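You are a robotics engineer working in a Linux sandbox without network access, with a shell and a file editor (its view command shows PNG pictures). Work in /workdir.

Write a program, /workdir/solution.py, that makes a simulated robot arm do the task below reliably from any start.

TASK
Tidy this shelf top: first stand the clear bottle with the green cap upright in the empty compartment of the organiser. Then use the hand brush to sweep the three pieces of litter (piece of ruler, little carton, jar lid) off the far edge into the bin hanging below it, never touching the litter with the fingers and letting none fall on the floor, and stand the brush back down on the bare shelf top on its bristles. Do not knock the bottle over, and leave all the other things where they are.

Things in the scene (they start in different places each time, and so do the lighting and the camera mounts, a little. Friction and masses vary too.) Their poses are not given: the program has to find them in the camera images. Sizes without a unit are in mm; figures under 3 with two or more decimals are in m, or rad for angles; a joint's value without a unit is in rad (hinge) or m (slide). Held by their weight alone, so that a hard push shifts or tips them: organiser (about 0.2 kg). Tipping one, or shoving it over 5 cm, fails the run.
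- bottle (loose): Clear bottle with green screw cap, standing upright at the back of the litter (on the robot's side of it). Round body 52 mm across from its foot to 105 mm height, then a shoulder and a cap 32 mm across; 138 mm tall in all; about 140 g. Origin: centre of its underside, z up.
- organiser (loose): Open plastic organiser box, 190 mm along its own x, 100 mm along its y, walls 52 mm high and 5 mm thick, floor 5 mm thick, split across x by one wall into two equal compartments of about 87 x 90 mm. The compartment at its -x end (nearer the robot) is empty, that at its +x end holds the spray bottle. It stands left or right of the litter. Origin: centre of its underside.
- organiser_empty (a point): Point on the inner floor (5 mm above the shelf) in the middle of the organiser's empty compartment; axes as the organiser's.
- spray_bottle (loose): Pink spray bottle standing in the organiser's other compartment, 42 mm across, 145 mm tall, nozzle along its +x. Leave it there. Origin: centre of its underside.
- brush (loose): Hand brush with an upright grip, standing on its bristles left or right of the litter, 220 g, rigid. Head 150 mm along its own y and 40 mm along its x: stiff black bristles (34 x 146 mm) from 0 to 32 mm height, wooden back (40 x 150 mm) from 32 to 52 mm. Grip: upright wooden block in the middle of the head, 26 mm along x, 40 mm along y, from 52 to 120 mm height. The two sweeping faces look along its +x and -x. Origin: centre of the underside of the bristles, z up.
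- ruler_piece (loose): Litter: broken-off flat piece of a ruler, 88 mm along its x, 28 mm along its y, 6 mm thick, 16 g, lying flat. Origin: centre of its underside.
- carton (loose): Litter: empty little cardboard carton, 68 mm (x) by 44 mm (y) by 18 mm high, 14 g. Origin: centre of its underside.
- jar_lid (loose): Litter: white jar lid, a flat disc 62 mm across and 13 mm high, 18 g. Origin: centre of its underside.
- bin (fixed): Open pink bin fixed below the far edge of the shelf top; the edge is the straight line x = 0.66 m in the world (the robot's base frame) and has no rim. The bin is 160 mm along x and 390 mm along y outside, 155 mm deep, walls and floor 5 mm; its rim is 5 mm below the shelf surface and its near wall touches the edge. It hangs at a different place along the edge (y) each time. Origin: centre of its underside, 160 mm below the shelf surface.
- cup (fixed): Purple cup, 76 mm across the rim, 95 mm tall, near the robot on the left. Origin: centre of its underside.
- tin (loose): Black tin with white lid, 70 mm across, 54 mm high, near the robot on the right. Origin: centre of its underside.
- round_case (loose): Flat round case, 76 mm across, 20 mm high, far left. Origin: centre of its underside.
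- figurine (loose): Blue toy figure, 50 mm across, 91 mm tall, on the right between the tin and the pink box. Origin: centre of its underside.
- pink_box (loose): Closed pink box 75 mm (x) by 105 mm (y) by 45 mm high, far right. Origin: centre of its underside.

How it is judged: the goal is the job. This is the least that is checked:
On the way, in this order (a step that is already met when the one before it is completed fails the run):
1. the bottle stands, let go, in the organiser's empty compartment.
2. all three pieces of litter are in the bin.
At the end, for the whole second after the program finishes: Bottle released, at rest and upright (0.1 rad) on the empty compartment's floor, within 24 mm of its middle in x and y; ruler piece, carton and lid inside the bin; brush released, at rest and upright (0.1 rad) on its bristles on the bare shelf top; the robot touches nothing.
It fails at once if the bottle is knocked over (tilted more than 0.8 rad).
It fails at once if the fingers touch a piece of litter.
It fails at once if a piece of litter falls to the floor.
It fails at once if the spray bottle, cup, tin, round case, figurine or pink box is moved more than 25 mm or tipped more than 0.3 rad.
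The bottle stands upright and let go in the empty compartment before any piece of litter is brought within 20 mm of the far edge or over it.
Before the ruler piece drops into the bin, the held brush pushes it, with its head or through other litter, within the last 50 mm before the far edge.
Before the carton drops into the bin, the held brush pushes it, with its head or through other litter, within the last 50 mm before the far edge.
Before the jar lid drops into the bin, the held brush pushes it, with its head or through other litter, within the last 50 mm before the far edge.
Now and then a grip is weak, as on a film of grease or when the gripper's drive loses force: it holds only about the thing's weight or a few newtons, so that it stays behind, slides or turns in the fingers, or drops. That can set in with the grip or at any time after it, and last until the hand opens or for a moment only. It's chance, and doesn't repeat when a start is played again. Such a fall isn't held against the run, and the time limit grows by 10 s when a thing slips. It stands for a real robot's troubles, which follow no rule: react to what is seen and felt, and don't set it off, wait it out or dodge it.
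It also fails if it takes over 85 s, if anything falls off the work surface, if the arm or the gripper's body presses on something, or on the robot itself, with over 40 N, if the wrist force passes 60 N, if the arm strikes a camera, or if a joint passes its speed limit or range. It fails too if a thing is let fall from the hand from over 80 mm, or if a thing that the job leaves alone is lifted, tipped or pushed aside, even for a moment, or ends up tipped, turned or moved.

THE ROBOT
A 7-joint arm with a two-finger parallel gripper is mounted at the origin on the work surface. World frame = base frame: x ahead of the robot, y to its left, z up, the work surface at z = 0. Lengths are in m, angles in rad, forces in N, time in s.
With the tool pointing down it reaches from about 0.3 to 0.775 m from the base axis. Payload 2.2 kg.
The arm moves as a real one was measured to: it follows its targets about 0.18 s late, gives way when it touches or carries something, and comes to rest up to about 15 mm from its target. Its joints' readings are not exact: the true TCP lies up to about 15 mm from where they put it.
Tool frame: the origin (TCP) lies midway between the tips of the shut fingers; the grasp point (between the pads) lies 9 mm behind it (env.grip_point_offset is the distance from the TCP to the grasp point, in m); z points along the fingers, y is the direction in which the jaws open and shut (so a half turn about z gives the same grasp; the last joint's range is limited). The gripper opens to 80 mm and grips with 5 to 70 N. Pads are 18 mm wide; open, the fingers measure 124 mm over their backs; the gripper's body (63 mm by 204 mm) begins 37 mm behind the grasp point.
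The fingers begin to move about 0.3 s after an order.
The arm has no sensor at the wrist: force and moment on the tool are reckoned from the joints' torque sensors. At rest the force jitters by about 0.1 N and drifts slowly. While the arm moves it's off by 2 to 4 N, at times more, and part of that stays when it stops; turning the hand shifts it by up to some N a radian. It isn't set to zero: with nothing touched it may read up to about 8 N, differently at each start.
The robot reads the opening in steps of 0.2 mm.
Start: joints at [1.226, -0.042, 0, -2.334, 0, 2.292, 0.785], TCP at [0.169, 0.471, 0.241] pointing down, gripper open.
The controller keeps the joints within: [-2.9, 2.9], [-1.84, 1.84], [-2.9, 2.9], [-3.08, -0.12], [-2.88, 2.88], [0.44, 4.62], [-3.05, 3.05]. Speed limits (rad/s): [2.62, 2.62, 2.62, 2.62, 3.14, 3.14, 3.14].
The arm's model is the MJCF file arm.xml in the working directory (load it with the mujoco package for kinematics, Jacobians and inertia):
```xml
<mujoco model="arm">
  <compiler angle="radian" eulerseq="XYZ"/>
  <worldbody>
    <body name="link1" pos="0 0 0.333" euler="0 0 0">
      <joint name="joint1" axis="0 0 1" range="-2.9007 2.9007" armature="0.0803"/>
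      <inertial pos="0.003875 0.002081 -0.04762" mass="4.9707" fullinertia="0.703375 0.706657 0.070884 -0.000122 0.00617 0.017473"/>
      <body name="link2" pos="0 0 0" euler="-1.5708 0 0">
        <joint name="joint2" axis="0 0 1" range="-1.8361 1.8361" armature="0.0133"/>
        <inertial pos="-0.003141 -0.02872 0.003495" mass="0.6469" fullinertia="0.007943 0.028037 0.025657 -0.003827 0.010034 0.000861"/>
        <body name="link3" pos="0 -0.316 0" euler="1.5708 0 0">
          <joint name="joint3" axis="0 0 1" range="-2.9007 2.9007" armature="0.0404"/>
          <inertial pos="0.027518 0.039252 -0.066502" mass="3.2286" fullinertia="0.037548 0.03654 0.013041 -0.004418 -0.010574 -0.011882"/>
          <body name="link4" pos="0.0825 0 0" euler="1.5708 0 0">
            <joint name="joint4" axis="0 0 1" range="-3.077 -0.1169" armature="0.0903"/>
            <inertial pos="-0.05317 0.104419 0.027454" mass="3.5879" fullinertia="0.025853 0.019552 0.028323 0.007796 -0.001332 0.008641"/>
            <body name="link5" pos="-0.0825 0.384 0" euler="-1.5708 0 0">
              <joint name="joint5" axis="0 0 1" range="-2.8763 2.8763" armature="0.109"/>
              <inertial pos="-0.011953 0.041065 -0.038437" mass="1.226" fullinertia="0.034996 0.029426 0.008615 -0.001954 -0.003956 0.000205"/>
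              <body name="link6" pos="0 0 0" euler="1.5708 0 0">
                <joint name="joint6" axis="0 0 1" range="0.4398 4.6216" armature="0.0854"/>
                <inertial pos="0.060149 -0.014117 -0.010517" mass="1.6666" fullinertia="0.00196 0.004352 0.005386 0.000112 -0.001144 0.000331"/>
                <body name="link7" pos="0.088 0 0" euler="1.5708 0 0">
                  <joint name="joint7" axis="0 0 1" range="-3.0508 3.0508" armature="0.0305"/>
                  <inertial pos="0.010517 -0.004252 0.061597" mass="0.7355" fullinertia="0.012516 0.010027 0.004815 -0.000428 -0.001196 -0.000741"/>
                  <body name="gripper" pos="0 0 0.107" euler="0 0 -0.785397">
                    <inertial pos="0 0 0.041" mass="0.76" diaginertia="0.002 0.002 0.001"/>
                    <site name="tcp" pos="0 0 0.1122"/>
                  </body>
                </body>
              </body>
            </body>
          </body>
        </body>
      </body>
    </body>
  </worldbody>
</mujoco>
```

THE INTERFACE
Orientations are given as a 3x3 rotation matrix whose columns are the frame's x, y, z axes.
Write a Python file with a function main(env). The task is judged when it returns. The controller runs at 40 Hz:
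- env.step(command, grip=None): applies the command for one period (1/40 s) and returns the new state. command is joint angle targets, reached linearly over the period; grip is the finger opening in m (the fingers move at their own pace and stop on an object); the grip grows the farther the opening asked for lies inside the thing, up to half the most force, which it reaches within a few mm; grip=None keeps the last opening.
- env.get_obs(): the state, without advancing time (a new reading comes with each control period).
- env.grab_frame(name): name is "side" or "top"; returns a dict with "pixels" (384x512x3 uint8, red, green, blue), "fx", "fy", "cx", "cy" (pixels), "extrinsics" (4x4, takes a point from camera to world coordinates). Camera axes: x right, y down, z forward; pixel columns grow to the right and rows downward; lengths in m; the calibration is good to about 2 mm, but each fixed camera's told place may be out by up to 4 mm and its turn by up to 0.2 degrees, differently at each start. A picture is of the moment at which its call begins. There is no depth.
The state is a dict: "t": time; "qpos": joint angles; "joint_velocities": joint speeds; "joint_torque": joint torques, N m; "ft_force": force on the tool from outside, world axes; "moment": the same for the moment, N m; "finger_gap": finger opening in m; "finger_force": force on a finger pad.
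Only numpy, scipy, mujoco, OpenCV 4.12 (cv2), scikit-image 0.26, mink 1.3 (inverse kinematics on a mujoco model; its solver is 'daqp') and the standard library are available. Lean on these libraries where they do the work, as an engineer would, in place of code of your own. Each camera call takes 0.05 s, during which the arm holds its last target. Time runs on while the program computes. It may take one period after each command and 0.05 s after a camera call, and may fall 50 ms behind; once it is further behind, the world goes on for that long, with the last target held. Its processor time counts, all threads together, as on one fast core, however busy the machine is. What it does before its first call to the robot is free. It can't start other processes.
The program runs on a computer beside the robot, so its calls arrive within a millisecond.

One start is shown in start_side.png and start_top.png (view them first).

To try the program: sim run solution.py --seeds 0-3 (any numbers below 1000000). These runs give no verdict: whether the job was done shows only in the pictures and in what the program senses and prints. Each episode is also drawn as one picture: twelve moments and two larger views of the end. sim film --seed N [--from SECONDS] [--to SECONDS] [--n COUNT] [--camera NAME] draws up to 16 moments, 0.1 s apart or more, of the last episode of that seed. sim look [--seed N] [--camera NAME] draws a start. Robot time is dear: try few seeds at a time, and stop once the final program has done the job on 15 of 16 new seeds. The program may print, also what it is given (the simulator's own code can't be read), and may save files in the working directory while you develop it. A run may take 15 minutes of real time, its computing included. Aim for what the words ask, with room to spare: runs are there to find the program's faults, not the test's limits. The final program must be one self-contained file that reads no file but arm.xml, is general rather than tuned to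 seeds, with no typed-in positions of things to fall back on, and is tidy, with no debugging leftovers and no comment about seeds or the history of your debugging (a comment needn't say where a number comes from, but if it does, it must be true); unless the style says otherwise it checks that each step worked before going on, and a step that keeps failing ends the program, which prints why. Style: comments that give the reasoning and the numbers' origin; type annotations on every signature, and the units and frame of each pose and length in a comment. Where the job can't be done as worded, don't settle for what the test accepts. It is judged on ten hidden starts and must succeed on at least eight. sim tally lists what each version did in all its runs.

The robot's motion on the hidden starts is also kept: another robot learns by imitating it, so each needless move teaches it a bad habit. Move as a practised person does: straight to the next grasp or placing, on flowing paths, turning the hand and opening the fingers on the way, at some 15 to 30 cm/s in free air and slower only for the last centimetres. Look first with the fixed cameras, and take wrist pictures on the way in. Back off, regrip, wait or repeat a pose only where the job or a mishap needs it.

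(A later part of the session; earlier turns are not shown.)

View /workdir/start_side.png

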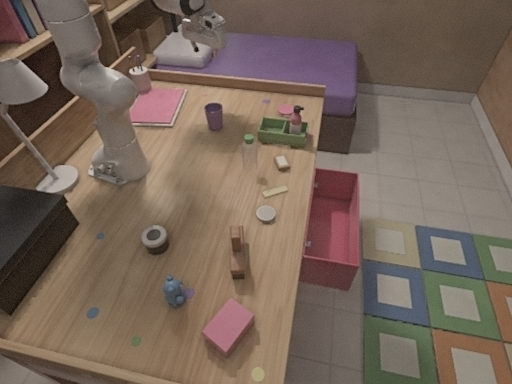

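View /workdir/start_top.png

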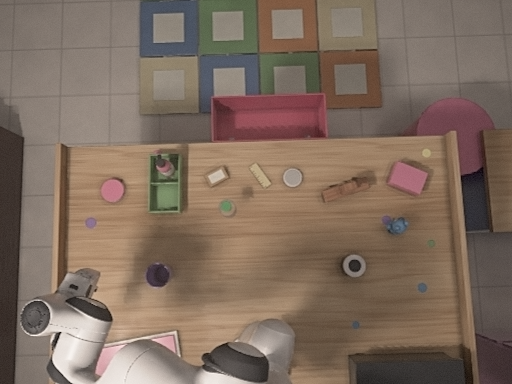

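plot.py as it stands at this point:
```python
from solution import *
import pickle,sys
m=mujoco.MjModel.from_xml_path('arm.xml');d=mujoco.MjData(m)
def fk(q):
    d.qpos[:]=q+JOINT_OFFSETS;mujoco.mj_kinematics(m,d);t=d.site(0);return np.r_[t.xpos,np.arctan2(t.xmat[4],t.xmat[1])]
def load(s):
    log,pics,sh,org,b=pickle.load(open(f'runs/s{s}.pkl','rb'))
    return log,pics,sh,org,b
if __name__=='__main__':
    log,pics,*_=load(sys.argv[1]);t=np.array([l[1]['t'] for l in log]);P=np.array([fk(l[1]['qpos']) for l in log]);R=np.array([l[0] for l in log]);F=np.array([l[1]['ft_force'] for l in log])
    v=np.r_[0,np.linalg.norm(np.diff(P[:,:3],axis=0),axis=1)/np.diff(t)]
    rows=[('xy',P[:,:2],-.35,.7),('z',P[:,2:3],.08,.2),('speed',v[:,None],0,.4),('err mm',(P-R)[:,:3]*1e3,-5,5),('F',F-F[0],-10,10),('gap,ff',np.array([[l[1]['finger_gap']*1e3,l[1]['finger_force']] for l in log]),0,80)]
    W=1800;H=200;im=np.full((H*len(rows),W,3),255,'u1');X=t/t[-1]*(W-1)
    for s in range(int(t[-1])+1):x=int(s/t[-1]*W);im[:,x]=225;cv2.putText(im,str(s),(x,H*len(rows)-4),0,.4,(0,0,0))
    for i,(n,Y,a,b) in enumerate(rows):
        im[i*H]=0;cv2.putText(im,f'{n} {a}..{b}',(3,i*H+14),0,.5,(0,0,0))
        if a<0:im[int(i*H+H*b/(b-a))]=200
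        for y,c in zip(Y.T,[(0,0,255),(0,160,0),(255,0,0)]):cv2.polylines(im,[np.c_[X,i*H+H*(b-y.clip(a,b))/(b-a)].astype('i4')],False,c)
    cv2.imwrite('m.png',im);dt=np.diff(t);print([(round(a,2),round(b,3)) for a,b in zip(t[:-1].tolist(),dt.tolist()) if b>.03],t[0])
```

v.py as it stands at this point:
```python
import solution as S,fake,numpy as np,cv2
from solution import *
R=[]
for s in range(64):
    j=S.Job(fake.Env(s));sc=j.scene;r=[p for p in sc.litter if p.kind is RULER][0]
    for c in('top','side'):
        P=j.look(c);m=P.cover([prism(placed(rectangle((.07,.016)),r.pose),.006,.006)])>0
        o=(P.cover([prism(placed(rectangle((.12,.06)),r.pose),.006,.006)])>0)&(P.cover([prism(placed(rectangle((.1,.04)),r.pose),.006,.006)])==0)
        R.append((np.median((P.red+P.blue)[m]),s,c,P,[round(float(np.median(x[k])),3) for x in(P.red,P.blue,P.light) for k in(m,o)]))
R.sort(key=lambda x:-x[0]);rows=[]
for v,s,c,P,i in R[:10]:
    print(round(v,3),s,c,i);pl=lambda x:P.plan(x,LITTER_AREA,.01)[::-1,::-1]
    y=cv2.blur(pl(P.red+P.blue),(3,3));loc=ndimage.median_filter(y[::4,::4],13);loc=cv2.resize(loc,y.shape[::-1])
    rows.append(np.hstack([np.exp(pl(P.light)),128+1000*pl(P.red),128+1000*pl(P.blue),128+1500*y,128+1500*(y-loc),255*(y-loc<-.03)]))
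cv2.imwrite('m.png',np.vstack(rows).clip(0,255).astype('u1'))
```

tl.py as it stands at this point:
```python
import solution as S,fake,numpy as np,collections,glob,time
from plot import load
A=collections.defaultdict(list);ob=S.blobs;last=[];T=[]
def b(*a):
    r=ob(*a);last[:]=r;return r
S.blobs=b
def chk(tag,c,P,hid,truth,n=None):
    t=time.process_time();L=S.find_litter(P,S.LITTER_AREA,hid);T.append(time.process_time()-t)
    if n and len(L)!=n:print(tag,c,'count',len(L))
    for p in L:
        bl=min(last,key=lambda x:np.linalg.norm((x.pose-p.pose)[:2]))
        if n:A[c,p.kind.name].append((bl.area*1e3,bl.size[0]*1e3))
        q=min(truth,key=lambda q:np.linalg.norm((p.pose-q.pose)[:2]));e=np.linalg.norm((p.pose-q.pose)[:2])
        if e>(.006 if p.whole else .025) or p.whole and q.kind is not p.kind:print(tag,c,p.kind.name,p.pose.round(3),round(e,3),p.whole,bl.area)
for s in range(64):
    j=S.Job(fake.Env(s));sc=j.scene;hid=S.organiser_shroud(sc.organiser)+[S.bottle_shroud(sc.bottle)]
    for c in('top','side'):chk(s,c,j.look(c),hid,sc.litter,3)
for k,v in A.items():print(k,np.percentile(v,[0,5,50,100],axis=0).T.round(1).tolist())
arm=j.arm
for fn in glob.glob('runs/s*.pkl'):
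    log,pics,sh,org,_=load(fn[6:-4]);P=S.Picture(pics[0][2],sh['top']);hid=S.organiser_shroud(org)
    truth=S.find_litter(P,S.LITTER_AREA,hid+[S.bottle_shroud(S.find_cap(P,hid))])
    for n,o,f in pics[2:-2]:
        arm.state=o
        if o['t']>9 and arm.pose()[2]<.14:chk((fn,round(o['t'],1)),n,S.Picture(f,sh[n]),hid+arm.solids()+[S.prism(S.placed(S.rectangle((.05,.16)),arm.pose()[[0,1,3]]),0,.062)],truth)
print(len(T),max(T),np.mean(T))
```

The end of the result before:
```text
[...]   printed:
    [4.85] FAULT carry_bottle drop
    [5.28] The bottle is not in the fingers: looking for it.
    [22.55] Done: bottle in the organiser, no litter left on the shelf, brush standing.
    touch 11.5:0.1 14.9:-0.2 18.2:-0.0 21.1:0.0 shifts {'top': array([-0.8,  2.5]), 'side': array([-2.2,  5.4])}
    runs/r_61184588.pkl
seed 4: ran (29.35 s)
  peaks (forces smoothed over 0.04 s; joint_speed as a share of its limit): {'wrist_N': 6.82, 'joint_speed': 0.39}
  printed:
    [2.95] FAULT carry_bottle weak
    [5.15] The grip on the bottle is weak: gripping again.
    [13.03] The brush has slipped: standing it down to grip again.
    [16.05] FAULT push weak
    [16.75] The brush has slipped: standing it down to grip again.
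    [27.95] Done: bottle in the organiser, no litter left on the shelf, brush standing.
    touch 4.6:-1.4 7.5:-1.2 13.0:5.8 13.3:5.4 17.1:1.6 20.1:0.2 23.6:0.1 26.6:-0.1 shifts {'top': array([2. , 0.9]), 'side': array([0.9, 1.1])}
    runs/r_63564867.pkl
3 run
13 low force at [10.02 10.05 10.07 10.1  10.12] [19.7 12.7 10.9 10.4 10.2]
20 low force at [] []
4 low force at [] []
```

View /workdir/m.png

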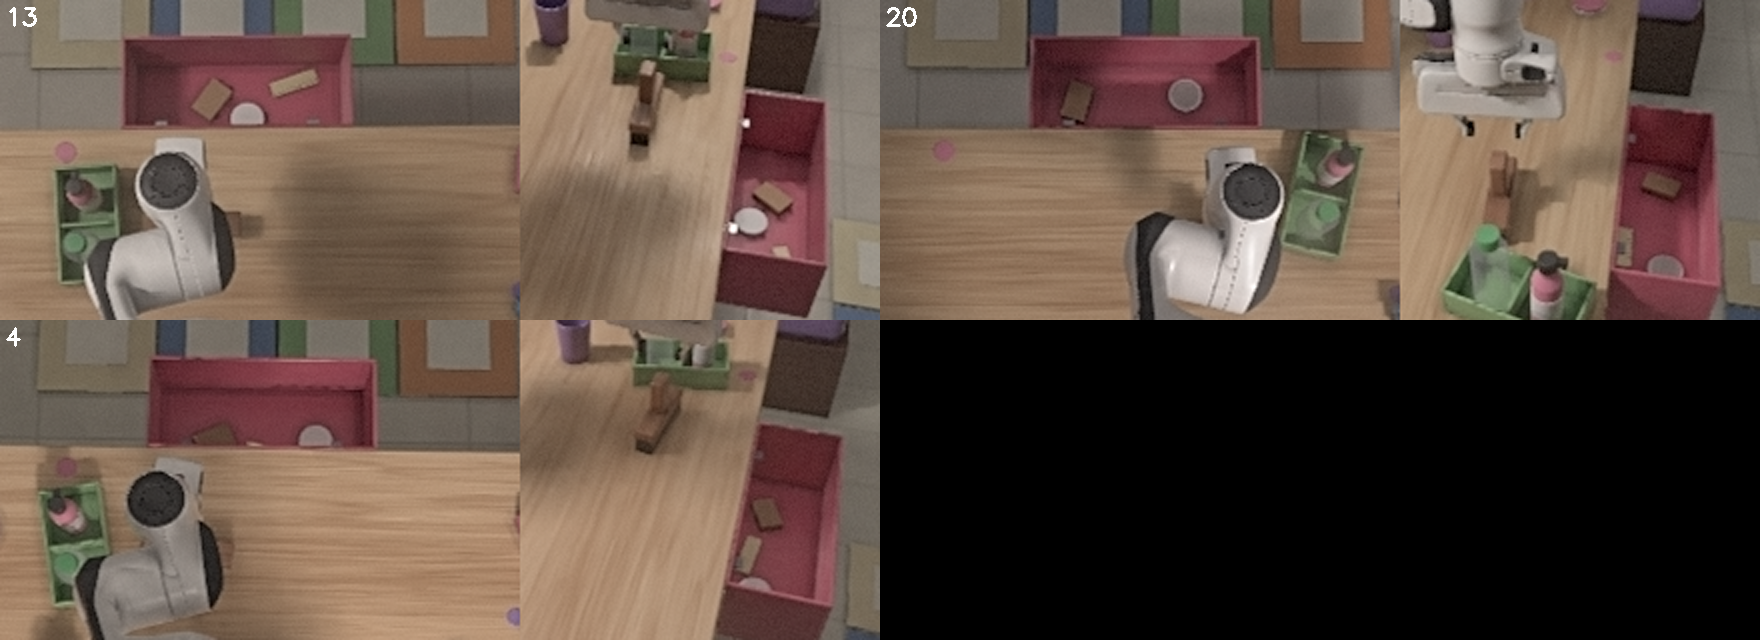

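```bash
cd /workdir; cat > v.py <<'E'
from plot import *
np.set_printoptions(precision=1,suppress=True,linewidth=220)
log,*_=load(4)
for l in log:
    o=l[1]
    if 11.4<o['t']<14.6 and round(o['t']*40)%2==0:print('%.2f'%o['t'],fk(o['qpos'])*1e3,o['ft_force'],'%.1f %.1f'%(o['finger_gap']*1e3,o['finger_force']),l[3])
E
python v.py
```

```text
11.45 [ 479.7 -280.7   85.4  332.5] [-2.2  0.2  1.1] 56.0 0.0 0.0
11.50 [ 479.8 -280.8   85.5  332.5] [-2.  -0.   1.7] 51.6 0.0 0.0
11.55 [ 479.8 -280.8   85.5  332.5] [-2.1  0.2  1.4] 46.8 0.0 0.0
11.60 [ 479.8 -280.8   85.5  332.5] [-2.3 -0.   1.3] 41.8 0.0 0.0
11.65 [ 479.8 -280.8   85.5  332.5] [-1.9  0.2  1.2] 36.8 0.0 0.0
11.70 [ 479.8 -280.8   85.5  332.5] [-2.   0.1  1.1] 31.8 0.0 0.0
11.75 [ 479.8 -280.8   85.5  332.7] [-1.4  0.4  1.6] 26.8 0.3 0.0
11.80 [ 479.8 -280.8   85.5  333.1] [-1.9  0.4 -0.5] 25.8 34.7 0.0
11.85 [ 479.8 -280.8   85.5  333.5] [-1.7  0.5  0.7] 25.8 34.7 0.0
11.90 [ 479.9 -280.9   85.8  334.1] [-1.7  0.2 -1.9] 25.8 34.7 0.0
11.95 [ 480.1 -281.    86.8  334.7] [-1.9  0.4 -3.1] 25.8 34.7 0.0
12.00 [ 480.3 -280.8   88.7  335.2] [-1.2 -1.1 -3.8] 25.8 31.9 0.0
12.05 [ 480.5 -279.7   90.6  337.2] [-1.1 -1.8 -3.4] 25.8 31.4 0.0
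12.10 [ 481.1 -277.2   91.9  338.8] [ 0.1 -3.4 -3.6] 25.8 31.3 0.0
12.15 [ 481.7 -272.8   92.8  334.1] [-0.7 -2.3 -3.9] 25.8 31.3 0.0
12.20 [ 482.3 -266.3   93.6  322.2] [-0.1 -3.  -4.6] 25.8 31.3 0.0
12.25 [ 482.9 -257.7   94.4  304.5] [-1.1 -3.  -3.9] 25.8 31.3 0.0
12.30 [ 483.5 -247.1   95.3  283.1] [ 0.2 -4.5 -3. ] 25.8 31.3 0.0
12.35 [ 484.  -235.    95.9  259.8] [-2.1 -2.8 -0.9] 25.8 31.3 0.0
12.40 [ 484.5 -221.9   96.1  236.3] [-1.3 -1.4 -2.2] 25.8 31.3 0.0
12.45 [ 484.8 -208.4   96.1  213.6] [-1.4 -2.7 -4.9] 25.8 31.3 0.0
12.50 [ 485.  -194.8   95.8  191.5] [-1.  -2.  -3.1] 25.8 31.3 0.0
12.55 [ 485.3 -181.5   95.4  170.3] [-1.4 -1.2 -3.5] 25.8 31.3 0.0
12.65 [ 485.8 -159.1   94.8  135.6] [-1.2  0.3 -1.9] 25.8 31.3 0.0
12.70 [ 486.  -151.    94.7  124.2] [-2.4 -1.4 -1.8] 25.8 31.3 0.0
12.80 [ 486.1 -141.3   94.9  110.2] [-2.2 -3.1 -3. ] 25.8 31.3 0.0
12.85 [ 486.3 -139.    94.7  107.5] [-2.1 -2.9 -2.9] 25.8 31.3 0.0
12.90 [ 486.4 -137.8   93.9  108. ] [-2.1 -2.2 -2.8] 25.8 31.3 0.0
12.95 [ 486.7 -137.3   93.   109. ] [-2.7 -2.4 -1.8] 25.8 31.3 0.0
13.00 [ 487.  -137.2   92.   109.3] [-2.2 -2.   2.4] 25.8 31.3 0.0
13.05 [ 487.4 -137.3   91.7  109.3] [-4.2 -2.   2.6] 25.8 31.3 0.0
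13.10 [ 487.6 -137.4   91.6  109.3] [-3.8 -1.8  2.4] 25.8 31.3 0.0
13.15 [ 487.6 -137.4   91.6  109.3] [-3.7 -1.9  2. ] 25.8 31.3 0.0
13.20 [ 487.5 -137.4   91.5  109.3] [-3.4 -1.6  3.2] 25.8 31.3 0.0
13.25 [ 487.5 -137.4   91.4  109.3] [-3.4 -1.7  2.7] 25.8 31.3 0.0
13.30 [ 487.5 -137.4   91.4  109.3] [-3.4 -1.4  3.4] 25.8 31.3 0.0
13.35 [ 487.6 -137.4   91.2  109.3] [-3.3 -1.4  3. ] 25.8 31.3 0.0
13.40 [ 487.6 -137.4   91.2  109.3] [-3.  -1.4  1.1] 25.8 31.3 0.0
13.45 [ 487.6 -137.4   91.2  109.3] [-2.9 -1.1  1.5] 25.8 31.3 0.0
13.50 [ 487.6 -137.4   91.2  109.3] [-3.1 -1.1  1.2] 25.8 31.3 0.0
13.55 [ 487.6 -137.4   91.2  109.2] [-3.  -1.1  1.2] 25.8 31.3 0.06
13.60 [ 487.6 -137.4   91.2  108.9] [-3.  -1.   1.3] 25.8 31.3 0.06
13.65 [ 487.6 -137.4   91.2  108.5] [-2.9 -1.   1.3] 25.8 31.3 0.06
13.70 [ 487.6 -137.4   91.2  108. ] [-2.9 -1.   1. ] 25.8 31.3 0.06
13.75 [ 487.6 -137.4   91.2  107.4] [-2.7 -1.1  1. ] 25.8 31.3 0.06
13.80 [ 487.6 -137.4   91.2  106.8] [-2.6 -1.   0.9] 25.8 31.3 0.06
13.85 [ 487.6 -137.4   91.2  106.2] [-1.8 -0.9  0.3] 26.6 0.2 0.06
13.90 [ 487.6 -137.4   91.2  105.5] [-2.6 -0.7  0.6] 29.8 0.0 0.06
13.95 [ 487.6 -137.4   91.2  104.8] [-2.1 -0.7  0.6] 34.2 0.0 0.06
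14.00 [ 487.6 -137.4   91.2  104.3] [-2.1 -0.7  0.6] 39.0 0.0 0.06
14.05 [ 487.6 -137.4   91.2  104. ] [-2.1 -0.9  0.7] 44.0 0.0 0.06
14.10 [ 487.6 -137.4   91.2  103.6] [-2.2 -0.8  0.8] 49.0 0.0 0.06
14.15 [ 487.6 -137.4   91.2  103.3] [-2.1 -0.9  0.8] 54.0 0.0 0.06
14.20 [ 487.6 -137.4   91.2  103. ] [-2.1 -0.9  0.7] 57.8 0.0 0.06
14.25 [ 487.6 -137.3   91.2  102.6] [-2.  -0.7  0.6] 59.2 0.0 0.06
14.30 [ 487.5 -137.3   91.   102.3] [-2.1 -0.8  0.7] 59.8 0.0 0.0
14.35 [ 487.3 -137.2   90.6  102. ] [-2.1 -0.5  0.8] 60.0 0.0 0.0
14.40 [ 487.1 -137.1   90.   101.9] [-1.8 -0.3  0.7] 60.0 0.0 0.0
14.45 [ 487.  -136.9   89.3  101.8] [-1.3 -0.5  0.7] 60.0 0.0 0.0
14.50 [ 486.9 -136.8   88.6  101.7] [-1.3  0.2  0.8] 60.0 0.0 0.0
14.55 [ 486.8 -136.7   88.1  101.7] [-1.2 -0.2  1.1] 60.0 0.0 0.0
```

```bash
cd /workdir; cat > v.py <<'E'
from plot import *
import glob,itertools
for fn in sorted(glob.glob('runs/s*.pkl')):
    log,*_=load(fn[6:-4]);out=[]
    for k,g in itertools.groupby(log,lambda l:l[3]==0 and l[1]['finger_force']>1):
        f=np.array([l[1]['finger_force'] for l in g])[3:-1]
        if k and len(f):out.append('%.1f/%.1f/%.1f'%(f.min(),np.median(f),f.max()))
    print(fn,*out)
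E
python v.py; cat solution.py | sed -n '/^# ---.* the arm/,$p'
```

```text
runs/s0.pkl 35.0/35.0/35.0 34.6/34.9/35.0
runs/s1.pkl 35.0/35.0/35.0 34.5/34.9/35.0
runs/s10.pkl 35.0/35.0/35.0 34.9/35.0/35.0 35.0/35.0/35.0
runs/s11.pkl 20.8/35.0/35.1 34.8/35.0/35.0
runs/s12.pkl 35.0/35.0/35.0 34.5/34.9/35.0
runs/s13.pkl 10.2/35.0/35.1 34.8/34.9/34.9 35.0/35.0/35.0
runs/s17.pkl 35.0/35.0/35.0 34.8/34.9/35.0
runs/s19.pkl 35.0/35.0/35.0 34.7/35.0/35.0
runs/s20.pkl 35.0/35.0/35.0 34.8/35.0/35.0
runs/s4.pkl 35.0/35.0/35.0 35.0/35.0/35.0 31.3/31.3/34.7 34.9/34.9/34.9 34.9/35.0/35.0
runs/s53.pkl 35.0/35.0/35.0 34.5/35.0/35.0
runs/s56.pkl 35.0/35.0/35.0 34.8/35.0/35.0
runs/s60.pkl 34.9/34.9/34.9 34.7/34.9/35.0
runs/s63.pkl 35.0/35.0/35.0 34.6/35.0/35.0
runs/s7.pkl 35.0/35.0/35.0 34.8/34.8/34.8 34.8/34.8/34.9 35.0/35.0/35.0
runs/s8.pkl 35.0/35.0/35.0 34.7/34.9/35.0
runs/s9.pkl 35.0/35.0/35.0 34.9/35.0/35.0
# ----------------------------------------------------------------------------- the arm

PERIOD = 0.025      # s
FREE_SPEED = 0.27   # m/s in free air
TURN_SPEED = 1.2    # rad/s of the hand's yaw
TOUCH_SPEED = 0.03  # m/s while feeling for a surface
BRAKE_TIME = 0.25   # s to stop after a mishap

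# True joint angles less their readings (rad), fitted to pictures of the wrist and finger pads and
# to touches on the bottle's cap. They were alike at every start and move the TCP by 10-13 mm.
JOINT_OFFSETS = np.array([-1.6, 8.5, 7.4, -3.8, 33.5, -13.3, 0.0]) * 1e-3

# Servo model fitted to logged free motion: joint and Cartesian springs and dampers, with dry
# friction, behind a lag. Inverting it cuts the path error from 10-20 mm to a few.
JOINT_SPRING = np.array([35.0, 86.0, 48.0, 30.0, 130.0, 81.0, 13.5])  # N m/rad
JOINT_DAMPER = np.array([5.1, 14.8, 13.5, 6.3, 3.1, 9.0, 2.2])        # N m s/rad
JOINT_FRICTION = np.array([0.77, 2.2, 0.72, 2.0, 0.77, 1.2, 0.41])    # N m
ROTOR_INERTIA = np.array([0.0, 0.40, 0.0, 0.16, 0.0, 0.11, 0.0])      # kg m^2 beyond the model's
TOOL_SPRING = np.repeat([443.0, 8.6], 3)                              # N/m, N m/rad
TOOL_DAMPER = np.repeat([32.5, 0.94], 3)                              # N s/m, N m s/rad
SERVO_LAG = 0.075                                                     # s
# Feedback on what the model misses; in the fitted model twice this gain is still stable.
GAIN, INTEGRAL_GAIN, INTEGRAL_LIMIT = 0.8, 2.0, 0.03  # -, 1/s, rad


@dataclass
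class Glide:
    """One smooth displacement of the hand. Glides that overlap in time add up to a curve."""
    change: Array  # x, y, z (m), yaw (rad)
    start: float   # s
    cruise: float  # s it would take at its top speed
    ramp: float    # s to reach that speed, and again to stop

    @property
    def end(self) -> float:
        """Time (s) at which it is over."""
        return self.start + self.cruise + self.ramp

    def done(self, t: float | Array) -> Array:
        """The part of the change made by time t (s); a row for each of a column of times."""
        def run_up(elapsed: float | Array) -> Array:  # integral of a smoothstep from speed 0 to 1
            x = np.clip(elapsed / self.ramp, 0, 1)
            return self.ramp * (x ** 3 - x ** 4 / 2) + np.maximum(elapsed - self.ramp, 0)
        return self.change * (run_up(t - self.start) - run_up(t - self.start - self.cruise)) / self.cruise


def timed(change: Array, start: float, speed: float, ramp: float) -> Glide:
    """A glide by `change` (m, rad) from time `start` (s), within `speed` (m/s) and the turn speed."""
    cruise = max(np.linalg.norm(change[:3]) / speed, abs(change[3]) / TURN_SPEED, 0.6 * ramp)
    return Glide(change, start, cruise, ramp)


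class Arm:
    """Moves the downward-pointing hand along overlapping glides.

    A hand pose is (x, y, z, yaw): the TCP in m, world frame,
    and the turn in rad of the jaws' line of travel from world x.
    """

    def __init__(self, env: Any) -> None:
        self.env = env
        self.model = mujoco.MjModel.from_xml_path("arm.xml")
        self.model.dof_armature += ROTOR_INERTIA
        self.data = mujoco.MjData(self.model)
        self.ik = mink.Configuration(self.model)
        self.tool = mink.FrameTask("tcp", "site", position_cost=1.0, orientation_cost=0.5)
        self.elbow = mink.PostureTask(self.model, cost=[0, 0, 1, 0, 0, 0, 0])  # joint 3 stays put
        self.limits = [mink.ConfigurationLimit(self.model)]
        self.state = env.get_obs()
        self.ik.update(self.joints)
        self.elbow.set_target(self.joints)
        self.base = self.pose()  # the wanted pose, less the glides under way
        self.glides: list[Glide] = []
        self.wanted = deque([(self.t, self.ik.q.copy())], maxlen=8)  # recent times and joint angles
        self.integral = np.zeros(7)
        self.grip: float | None = None  # finger opening ordered, m

    @property
    def t(self) -> float:
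        """Time (s) of the latest reading."""
        return self.state["t"]

    @property
    def joints(self) -> Array:
        """True joint angles (rad) at the latest reading."""
        return self.state["qpos"] + JOINT_OFFSETS

    def kinematics(self, joints: Array) -> mujoco.MjData:
        """The model's bodies and Jacobians at the given joint angles (rad)."""
        self.data.qpos[:] = joints
        mujoco.mj_kinematics(self.model, self.data)
        mujoco.mj_comPos(self.model, self.data)
        return self.data

    def pose(self) -> Array:
        """The hand pose now."""
        tcp = self.kinematics(self.joints).site("tcp")
        return np.append(tcp.xpos, np.arctan2(tcp.xmat[4], tcp.xmat[1]))

    def path(self, t: float) -> Array:
        """The hand pose wanted at time t (s)."""
        return self.base + sum(glide.done(t) for glide in self.glides)

    def goal(self) -> Array:
        """The hand pose at which the glides under way will end."""
        return self.base + sum(glide.change for glide in self.glides)

    def finish(self) -> float:
        """Time (s) at which the glides under way will end."""
        return max([self.t] + [glide.end for glide in self.glides])

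    def glide(self, change: Array, start: float, speed: float = FREE_SPEED, ramp: float = 0.5) -> Glide:
        """Add a glide by `change` (m, rad) at a top speed in m/s, from time `start` (s) on."""
        self.glides.append(timed(change, max(start, self.t), speed, ramp))
        return self.glides[-1]

    def across(self, place: Array, yaw: float, start: float, speed: float = FREE_SPEED,
               ramp: float = 0.5) -> Glide:
        """Add a level glide to the hand place (x, y) in m and yaw in rad."""
        goal = self.goal()
        return self.glide(np.array([*place[:2], goal[2], yaw]) - goal, start, speed, ramp)

    def to_height(self, z: float, start: float, speed: float = 0.18, ramp: float = 0.4) -> Glide:
        """Add a vertical glide to the hand height z in m."""
        return self.glide(np.array([0, 0, z - self.goal()[2], 0]), start, speed, ramp)

    def brake(self) -> None:
        """Replace the glides under way by a quick, smooth stop."""
        now, ramp = self.t, BRAKE_TIME
        velocity = (self.path(now + PERIOD) - self.path(now)) / PERIOD
        here = self.path(now)
        self.glides = [Glide(velocity * ramp, now - ramp, ramp, ramp)]  # its second half slows down
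        self.base = here - self.glides[0].done(now)

    def step(self) -> None:
        """Send the command for one period."""
        self.state = self.env.get_obs()
        now = self.t
        self.base = self.base + sum(g.change for g in self.glides if g.end < now - 0.2)
        self.glides = [g for g in self.glides if g.end >= now - 0.2]  # the recent path stays known
        before, pose, after = (self.path(now + k * PERIOD) for k in range(3))
        c, s = np.cos(pose[3]), np.sin(pose[3])
        axes = mink.SO3.from_matrix(np.array([[-s, c, 0], [c, s, 0], [0, 0, -1.0]]))
        self.tool.set_target(mink.SE3.from_rotation_and_translation(axes, pose[:3]))
        for _ in range(2):
            self.ik.integrate_inplace(
                mink.solve_ik(self.ik, [self.tool, self.elbow], 1.0, "daqp", 1e-6, limits=self.limits), 1.0)
        joints = self.ik.q.copy()
        self.wanted.append((now + PERIOD, joints))
        times, past = zip(*self.wanted)
        due = np.array([np.interp(now - SERVO_LAG, times, angles) for angles in np.transpose(past)])
        error = due - self.joints
        self.integral = np.clip(self.integral + INTEGRAL_GAIN * PERIOD * error, -INTEGRAL_LIMIT, INTEGRAL_LIMIT)
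        lead = self.lead(joints, (after - before) / (2 * PERIOD), (after - 2 * pose + before) / PERIOD ** 2)
        self.state = self.env.step(joints + lead + GAIN * error + self.integral - JOINT_OFFSETS, self.grip)

    def lead(self, joints: Array, velocity: Array, acceleration: Array) -> Array:
        """How far (rad) the command must lead the joints for a hand pose's given rates of change."""
        data = self.kinematics(joints)
        jacobian, inertial = np.zeros((6, 7)), np.zeros(7)
        mujoco.mj_jacSite(self.model, data, jacobian[:3], jacobian[3:], 0)
        to_joints = np.linalg.pinv(jacobian * (np.arange(7) != 2))[:, [0, 1, 2, 5]]
        speeds = to_joints @ velocity
        mujoco.mj_makeM(self.model, data)
        mujoco.mj_mulM(self.model, data, inertial, to_joints @ acceleration)
        torque = (inertial + JOINT_DAMPER * speeds + jacobian.T @ (TOOL_DAMPER * (jacobian @ speeds))
                  + 0.85 * JOINT_FRICTION * np.tanh(speeds / 0.02))  # a little short, not to overshoot
        return np.linalg.solve(np.diag(JOINT_SPRING) + jacobian.T @ (TOOL_SPRING[:, None] * jacobian), torque)

    def run(self, until: float, each: Callable[[], bool | None] = lambda: False) -> bool:
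        """Follow the path until the time `until` (s); True if `each`, called every period, ends it."""
        while self.t < until:
            self.step()
            if each():
                return True
        return False

    def touch_down(self, expected: float, start: float, each: Callable[[], None]) -> float | None:
        """Lower the hand from time `start` (s) until what it holds lands; the hand height (m) then.

        `expected` is that height (m) if nothing has slipped. None if there is no contact down to
        4 mm below it. The force estimate drifts by some newtons, so a contact must show both as
        a jump in force and as a stall.
        """
        descent = []
        if self.goal()[2] > expected + 0.02:
            descent.append(self.to_height(expected + 0.008, start))
            start = descent[0].end - 0.3
        descent.append(self.to_height(expected - 0.004, start, TOUCH_SPEED, 0.15))
        recent: deque[tuple[float, float]] = deque(maxlen=4)  # height (m) and upward force (N)

        def landed() -> bool:
            each()
            z, force = self.pose()[2], self.state["ft_force"][2]
            recent.append((z, force))
            due = self.path(self.t - SERVO_LAG)[2]
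            if len(recent) < 2 or z > expected + 0.025 or self.t < descent[0].start + 0.15:
                return z - due > 0.005  # too early for a landing, but it may have struck something
            stalled = recent[-2][0] - z < 0.5 * (self.path(self.t - SERVO_LAG - PERIOD)[2] - due)
            jump = max(force, recent[-2][1]) - min(f for _, f in recent)
            return (stalled and jump > 2.5) or z - due > 0.0025

        if not self.run(descent[-1].end + 2 * SERVO_LAG, landed):
            return None
        for glide in self.glides:  # stay at this height, but let any level glide run out
            glide.change[2] = 0.0
        self.base[2] = self.pose()[2]
        return self.base[2]

    def solids(self) -> list[Array]:
        """Convex solids (corners in m, world) that generously enclose the arm and the gripper."""
        pose = self.pose()
        flat, data = pose[[0, 1, 3]], self.kinematics(self.joints)
        ball = np.array([p for p in itertools.product((-1, 0, 1), repeat=3) if any(p)], float)
        ball /= np.linalg.norm(ball, axis=1, keepdims=True)
        shoulder, elbow, wrist, flange = (data.body(n).xpos for n in ("link2", "link4", "link6", "link7"))
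        return [np.vstack([shoulder + 0.13 * ball, elbow + 0.13 * ball]),
                np.vstack([elbow + 0.13 * ball, wrist + 0.15 * ball]),
                prism(circle(0.065) + flange[:2], pose[2] + 0.09, flange[2] + 0.09),
                prism(placed(rectangle((HAND_SIZE[0] + 0.03, HAND_SIZE[1] + 0.03)), flat),
                      pose[2] + 0.038, pose[2] + 0.16),
                prism(placed(rectangle((0.13, 0.04)), flat), pose[2] - 0.005, pose[2] + 0.05)]


# ----------------------------------------------------------------------------- planning the sweep

def gaps(points: Array, poses: Array, half_size: Array) -> Array:
    """For each pose (x, y, yaw; world), the least distance (m) from a rectangle there to the points.

    `half_size` (m) is the rectangle's, or one for each pose. Points inside count as negative.
    """
    if not len(points):
        return np.full(len(poses), np.inf)
    dx, dy = points[:, 0] - poses[:, :1], points[:, 1] - poses[:, 1:2]
    c, s = np.cos(poses[:, 2:]), np.sin(poses[:, 2:])
    half_size = np.atleast_2d(half_size)
    return np.maximum(np.abs(c * dx + s * dy) - half_size[:, :1],
                      np.abs(c * dy - s * dx) - half_size[:, 1:]).min(1)


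def rim(outline: Array) -> Array:
    """Points (m) at most 10 mm apart round an outline."""
    return np.vstack([np.linspace(a, b, int(np.linalg.norm(b - a) / 0.01) + 1, endpoint=False)
                      for a, b in zip(outline, np.roll(outline, -1, 0))])


def rims(pieces: list[Piece]) -> Array:
    """World (x, y) in m of points round the pieces."""
    return np.vstack([np.empty((0, 2))] + [rim(piece.outline()) for piece in pieces])


@dataclass
class Scene:
    """What is known of the shelf. Places are world (x, y) in m; poses add the yaw in rad."""
    bin: Array        # place
    organiser: Array  # pose
    bottle: Array     # place
    brush: Array      # pose in which it last stood
    litter: list[Piece]  # the pieces still on the shelf
    clutter: Array    # places round the things to be left alone

    def obstacles(self) -> Array:
        """Places the brush must keep clear of, besides the litter."""
        return np.vstack([self.clutter, rim(placed(rectangle(ORGANISER_SIZE), self.organiser))])

    def tall(self) -> Array:
        """Places round the two bottles, which reach above the underside of the sweeping hand."""
        return np.vstack([circle(BOTTLE_RADIUS) + compartment(self.organiser, end) for end in (-1, 1)])


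@dataclass
class Stroke:
    """A straight push of one piece over the edge, the brush facing the way it goes."""
    piece: Piece
    start: Array  # brush pose (x, y in m, yaw in rad; world)
    end: Array    # the same
    cost: float   # about 1 for each margin that is used up; inf if it is unsafe


def best_stroke(scene: Scene, piece: Piece, others: list[Piece]) -> Stroke:
    """The heading and sideways offset that sweep `piece` into the bin with most room to spare."""
< truncated lines 299-424 >
...   if bottle is None or brush is None:
            raise JobError("the bottle or the brush is not in sight")
        hidden.append(bottle_shroud(bottle))
        litter = find_litter(top, LITTER_AREA, hidden)
        if len(litter) != len(KINDS):
            raise JobError(f"expected three pieces of litter but saw {[p.kind.name for p in litter]}")
        differences = [(piece.pose - twin.pose)[:2] for twin in find_litter(self.look("side"), LITTER_AREA, hidden)
                       for piece in litter if np.linalg.norm((piece.pose - twin.pose)[:2]) < 0.03]
        if differences:
            self.shifts["side"][:2] = np.median(differences, 0)
        hidden += [prism(circle(0.055) + piece.pose[:2], 0.0, piece.kind.height) for piece in litter]
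        return Scene(bin_place + self.shifts["top"][:2], organiser, bottle, brush, litter,
                     find_clutter(top, hidden))

    def register(self) -> Array:
        """Move all that was seen into the arm's frame by the wrist's disc; the shift (m, world)."""
        link = self.arm.kinematics(self.arm.joints).body("link6")
        expected = link.xpos + link.xmat.reshape(3, 3) @ DISC_CENTRE
        error = find_disc(self.look("top"), expected)
        if error is None:
            print("The wrist's disc is not in sight; relying on the camera's told place.")
            return np.zeros(2)
        scene = self.scene
        for places in (scene.bin, scene.organiser, scene.bottle, scene.brush, scene.clutter,
                       *(piece.pose for piece in scene.litter), *self.shifts.values(),
                       *(pose for stroke in self.strokes for pose in (stroke.start, stroke.end))):
            places[..., :2] -= error
        return -error

    def update_litter(self, camera: str, brush: Array) -> None:
        """Check the known litter against a new picture, the brush being at pose (x, y, yaw; world)."""
        scene, picture = self.scene, self.look(camera)
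        hidden = organiser_shroud(scene.organiser) + self.arm.solids() + [
            prism(placed(rectangle((HEAD_SIZE[0] + 0.01, HEAD_SIZE[1] + 0.01)), brush), 0.0, HEAD_HEIGHT + SKIM)]
        seen, covered = find_litter(picture, LITTER_AREA, hidden), picture.cover(hidden)

        def same(known: Piece, new: Piece) -> bool:
            return np.linalg.norm((known.pose - new.pose)[:2]) < (0.012 if new.whole else 0.045)

        def in_view(known: Piece) -> bool:  # the side view is too glossy to prove an absence
            return camera == "top" and not (covered * picture.cover([prism(known.outline(), 0.0, 0.0)])).any()

        news = [new for new in seen if not any(same(known, new) for known in scene.litter)]
        moved = [new.kind for new in news if new.whole]
        scene.litter = news + [known for known in scene.litter if any(same(known, new) for new in seen)
                               or not (in_view(known) or known.kind in moved)]

    def step_aside(self) -> Picture:
        """After a mishap, take the open hand out of the top camera's way and look."""
        arm = self.arm
        arm.grip = OPENING
        rise = arm.to_height(max(PASS_Z + 0.02, arm.goal()[2]), arm.t, ramp=BRAKE_TIME)
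        # The forearm lies to the left of the wrist, so the view opens to the right of the hand.
        arm.across(np.array([0.38, min(arm.goal()[1] + 0.25, 0.45)]), 0.0, rise.end - 0.15)
        arm.run(arm.finish())
        return self.look("top")

    # -- gripping

    def grasp(self, z: float, width: float) -> bool:
        """Come down to hand height z (m) and shut on a thing `width` m wide; whether it is held firmly."""
        arm = self.arm
        if abs(arm.goal()[2] - z) > 0.002:
            arm.to_height(z, arm.t)
        arm.run(arm.finish() - 0.35)  # the fingers start 0.3 s late
        arm.grip, self.width = 0.0, width
        arm.run(arm.t + 1.0, lambda: self.firm() or arm.state["finger_gap"] < width - WIDTH_TOLERANCE)
        arm.run(arm.finish())
        self.firm_at = arm.t
        return self.firm()

    def holding(self) -> bool:
        """Whether the fingers are as far apart as the thing is wide."""
        return abs(self.arm.state["finger_gap"] - self.width) < WIDTH_TOLERANCE

    def firm(self) -> bool:
        """Whether the thing is held with the full force."""
        return self.holding() and self.arm.state["finger_force"] > FIRM_FORCE

    def watch_hold(self) -> None:
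        """Raise Slip if the thing has left the fingers."""
        if not self.holding():
            raise Slip

    def watch_grip(self) -> None:
        """Raise Slip if the thing has left the fingers or the pad force has stayed low for 5 periods."""
        self.watch_hold()
        if self.firm():
            self.firm_at = self.arm.t
        elif self.arm.t - self.firm_at > 4.5 * PERIOD:
            raise Slip

    def release(self) -> None:
        """Open the fingers until they are clear of the thing."""
        arm = self.arm
        arm.grip = OPENING
        if not arm.run(arm.t + 1.5, lambda: arm.state["finger_gap"] > self.width + 0.008):
            raise JobError("the fingers do not open")

    def put_down(self, z: float) -> bool:
        """Stand a slipping thing down, at about hand height z (m), and open the fingers round it.

        False if it has left the fingers before that.
        """
        arm = self.arm
        try:
            self.watch_hold()
            if arm.goal()[2] > z + 0.002:
                arm.touch_down(z, arm.t, self.watch_hold)
            arm.run(arm.finish(), self.watch_hold)
        except Slip:
            arm.brake()
            return False
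        self.release()
        return True

    # -- the bottle

    def reach_bottle(self) -> None:
        """Go straight to above the cap and on down, registering the cameras as the hand slows."""
        arm = self.arm
        arm.grip = OPENING
        reach = arm.glide(np.array([*self.scene.bottle, PASS_Z, 0.0]) - arm.goal(), arm.t)
        arm.to_height(CAP_GRASP_Z, reach.end - 0.3)
        arm.run(reach.end - 0.2)
        arm.glide(np.append(self.register(), [0.0, 0.0]), arm.t, ramp=0.25)

    def carry_bottle(self) -> None:
        """Lift the held bottle over the rim and stand it in the empty compartment."""
        arm, scene = self.arm, self.scene
        litter = rims(scene.litter)

        def watch() -> None:
            # A weak grip is a reason to stop only where the bottle can be put down. Near the
            # litter or the organiser, the compartment is the nearest safe place.
            stop = arm.path(arm.t + BRAKE_TIME / 2)[None, [0, 1, 3]]
            room = min(gaps(litter, stop, np.zeros(2))[0],
                       gaps(stop, scene.organiser[None], np.array(ORGANISER_SIZE) / 2)[0])
            (self.watch_grip if room > BOTTLE_RADIUS + 0.008 else self.watch_hold)()

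        lift = arm.to_height(CAP_GRASP_Z + BOTTLE_LIFT, arm.t)
        carry = arm.across(compartment(scene.organiser, -1), 0.0, lift.start + 0.35)
        arm.run(carry.end - 0.3, watch)
        landed = arm.touch_down(CAP_GRASP_Z + ORGANISER_FLOOR, arm.t, self.watch_hold)
        if landed is not None and landed > CAP_GRASP_Z + ORGANISER_HEIGHT - 0.01:
            print("The bottle hangs askew and has met the rim: taking it back.")
            rise = arm.to_height(landed + 0.015, arm.t, ramp=0.25)
            arm.run(arm.across(scene.bottle, 0.0, rise.end - 0.2).end, self.watch_hold)
            raise Slip

    def stow_bottle(self) -> None:
        """Stand the bottle in the organiser, leaving the hand open round its cap or above it."""
        arm, scene = self.arm, self.scene
        self.reach_bottle()
        for _ in range(ATTEMPTS):
            try:
                if self.grasp(CAP_GRASP_Z, 2 * CAP_RADIUS):
                    self.carry_bottle()
                    self.release()
                    return
            except Slip:
                arm.brake()
            if self.put_down(CAP_GRASP_Z):
                print("The grip on the bottle is weak: gripping again.")
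                continue
            print("The bottle is not in the fingers: looking for it.")
            top = self.step_aside()
            if bottle_stowed(top, scene.organiser):
                return
            place = find_cap(top, organiser_shroud(scene.organiser) + arm.solids())
            if place is None or not bottle_stands(self.look("side"), place):
                raise JobError("the bottle has fallen over or is out of sight")
            scene.bottle = place
            self.reach_bottle()
        raise JobError("the bottle keeps slipping")

    # -- the brush

    def reach_brush(self) -> None:
        """Rise clear of whatever is between the fingers and go to above the brush's grip."""
        arm = self.arm
        start = arm.to_height(PASS_Z, arm.t).end - 0.35 if arm.goal()[2] < PASS_Z else arm.t
        arm.run(arm.across(self.scene.brush, self.scene.brush[2], start).end - 0.35)

    def grip_brush(self) -> bool:
        """Take the brush that stands below or between the open fingers; False if it was elsewhere."""
        in_place = True
        for _ in range(ATTEMPTS):
            if self.grasp(BRUSH_GRASP_Z, GRIP_SIZE[0]):
                self.standing_z = BRUSH_GRASP_Z
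                return in_place
            if self.put_down(BRUSH_GRASP_Z):
                print("The grip on the brush is weak: gripping again.")
            else:
                in_place = False
                self.seek_brush()
        raise JobError("the brush cannot be gripped")

    def seek_brush(self) -> None:
        """Look for the brush that has left the fingers, and go to above it."""
        print("The brush is not in the fingers: looking for it.")
        top = self.step_aside()
        pose = find_brush(top, organiser_shroud(self.scene.organiser) + self.arm.solids())
        if pose is None or not brush_stands(self.look("side"), pose):
            raise JobError("the brush has fallen over or is out of sight")
        self.scene.brush = np.append(pose[:2], half_turn(pose[2]))
        self.update_litter("top", pose)
        self.reach_brush()

    def regrip_brush(self) -> bool:
        """Stand the brush down, which also levels it, and grip it anew; False if it had to be sought."""
        print("The brush has slipped: standing it down to grip again.")
        arm = self.arm
        arm.brake()
        goal = arm.goal()
        overhang = goal[0] - (EDGE_X - 0.04)
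        if overhang > 0 and self.holding():  # back along the stroke, to where it stands safely
            arm.across(goal[:2] - overhang * np.array([1, np.tan(goal[3])]), goal[3], arm.t, ramp=0.3)
            arm.run(arm.finish() - 0.1)
        in_place = self.put_down(BRUSH_GRASP_Z)
        if not in_place:
            self.seek_brush()
        return self.grip_brush() and in_place

    def move_brush(self, goal: Array) -> bool:
        """Carry the brush to pose `goal` (x, y, yaw; world), check the litter, and set it down.

        Returns whether it landed at the expected height; if not, it has slid or turned in the jaws.
        """
        arm = self.arm
        start = max(arm.finish() - 0.1, arm.t)
        route = plan_route(self.scene, arm.goal()[[0, 1, 3]], goal, start + 0.1)
        lift = arm.to_height(self.standing_z + (SKIM if route else HOP), start, ramp=0.2)
        if route:
            arm.glides += route
        else:
            arm.across(goal, goal[2], lift.end - 0.1)
        watch = self.watch_grip if route else self.watch_hold  # it cannot be put down on litter
        arrival = arm.finish()
        for camera, ahead in (("top", 0.3), ("side", 0.175)):  # the hand is slowing, the edge in view
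            arm.run(arrival - ahead, watch)
            self.update_litter(camera, arm.pose()[[0, 1, 3]])
        landed = arm.touch_down(self.standing_z, arm.t, watch)
        if landed is None or abs(landed - self.standing_z) > 0.003:
            return False
        self.standing_z = landed
        return True

    def push(self, stroke: Stroke) -> None:
        """Make a stroke, resuming it after a slip; the next look tells whether the piece has gone."""
        arm = self.arm
        self.scene.litter.remove(stroke.piece)
        for _ in range(ATTEMPTS):
            try:
                arm.to_height(self.standing_z + 0.0005, arm.t, ramp=0.2)  # grazing, not pressing
                glide = arm.across(stroke.end, stroke.end[2], arm.t, SWEEP_SPEED, 0.35)
                arm.run(glide.end - 0.15, self.watch_grip)
                return
            except Slip:
                if not self.regrip_brush():
                    return
        raise JobError("the brush keeps slipping")

    def plan_holds(self) -> bool:
        """Whether the planned strokes are for just the litter now known."""
        return {stroke.piece for stroke in self.strokes} == set(self.scene.litter)

    def sweep(self) -> None:
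        """Sweep until the cameras show no litter; the held brush then stands on the swept shelf."""
        rest = self.scene.brush  # later the start of the latest stroke: near, and known to be bare
        for moves in itertools.count():
            if not self.plan_holds():
                print("The litter is not as expected: planning anew.")
                self.strokes = plan_strokes(self.scene, self.arm.goal())
            try:
                seated = self.move_brush(self.strokes[0].start if self.strokes else rest)
                if not self.scene.litter:
                    return
                ready = seated or self.regrip_brush()
            except Slip:
                self.regrip_brush()
                ready = False
            if moves >= len(KINDS) + 2 * ATTEMPTS:
                raise JobError("the litter is still not swept after many tries")
            if ready and self.plan_holds():
                rest = self.strokes[0].start
                self.push(self.strokes.pop(0))

    def run(self) -> None:
        """Do the whole job."""
        arm = self.arm
        self.stow_bottle()
        self.reach_brush()
        if not bottle_stowed(self.look("top"), self.scene.organiser):
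            raise JobError("the bottle does not stand in the organiser")
        self.grip_brush()
        try:
            self.sweep()
        finally:  # the sweep also gives up only with the brush standing, so it can always be let go
            self.release()
            pose = arm.pose()[[0, 1, 3]]
            arm.run(arm.to_height(max(PASS_Z, arm.goal()[2]), arm.t).end + SERVO_LAG)
        if not brush_stands(self.look("side"), pose):
            raise JobError("the brush does not stand on its bristles")


def main(env: Any) -> None:
    """Tidy the shelf, or print why that could not be done."""
    try:
        Job(env).run()
        print("Done: bottle in the organiser, no litter left on the shelf, brush standing.")
    except JobError as error:
        print(f"Stopped: {error}.")
```

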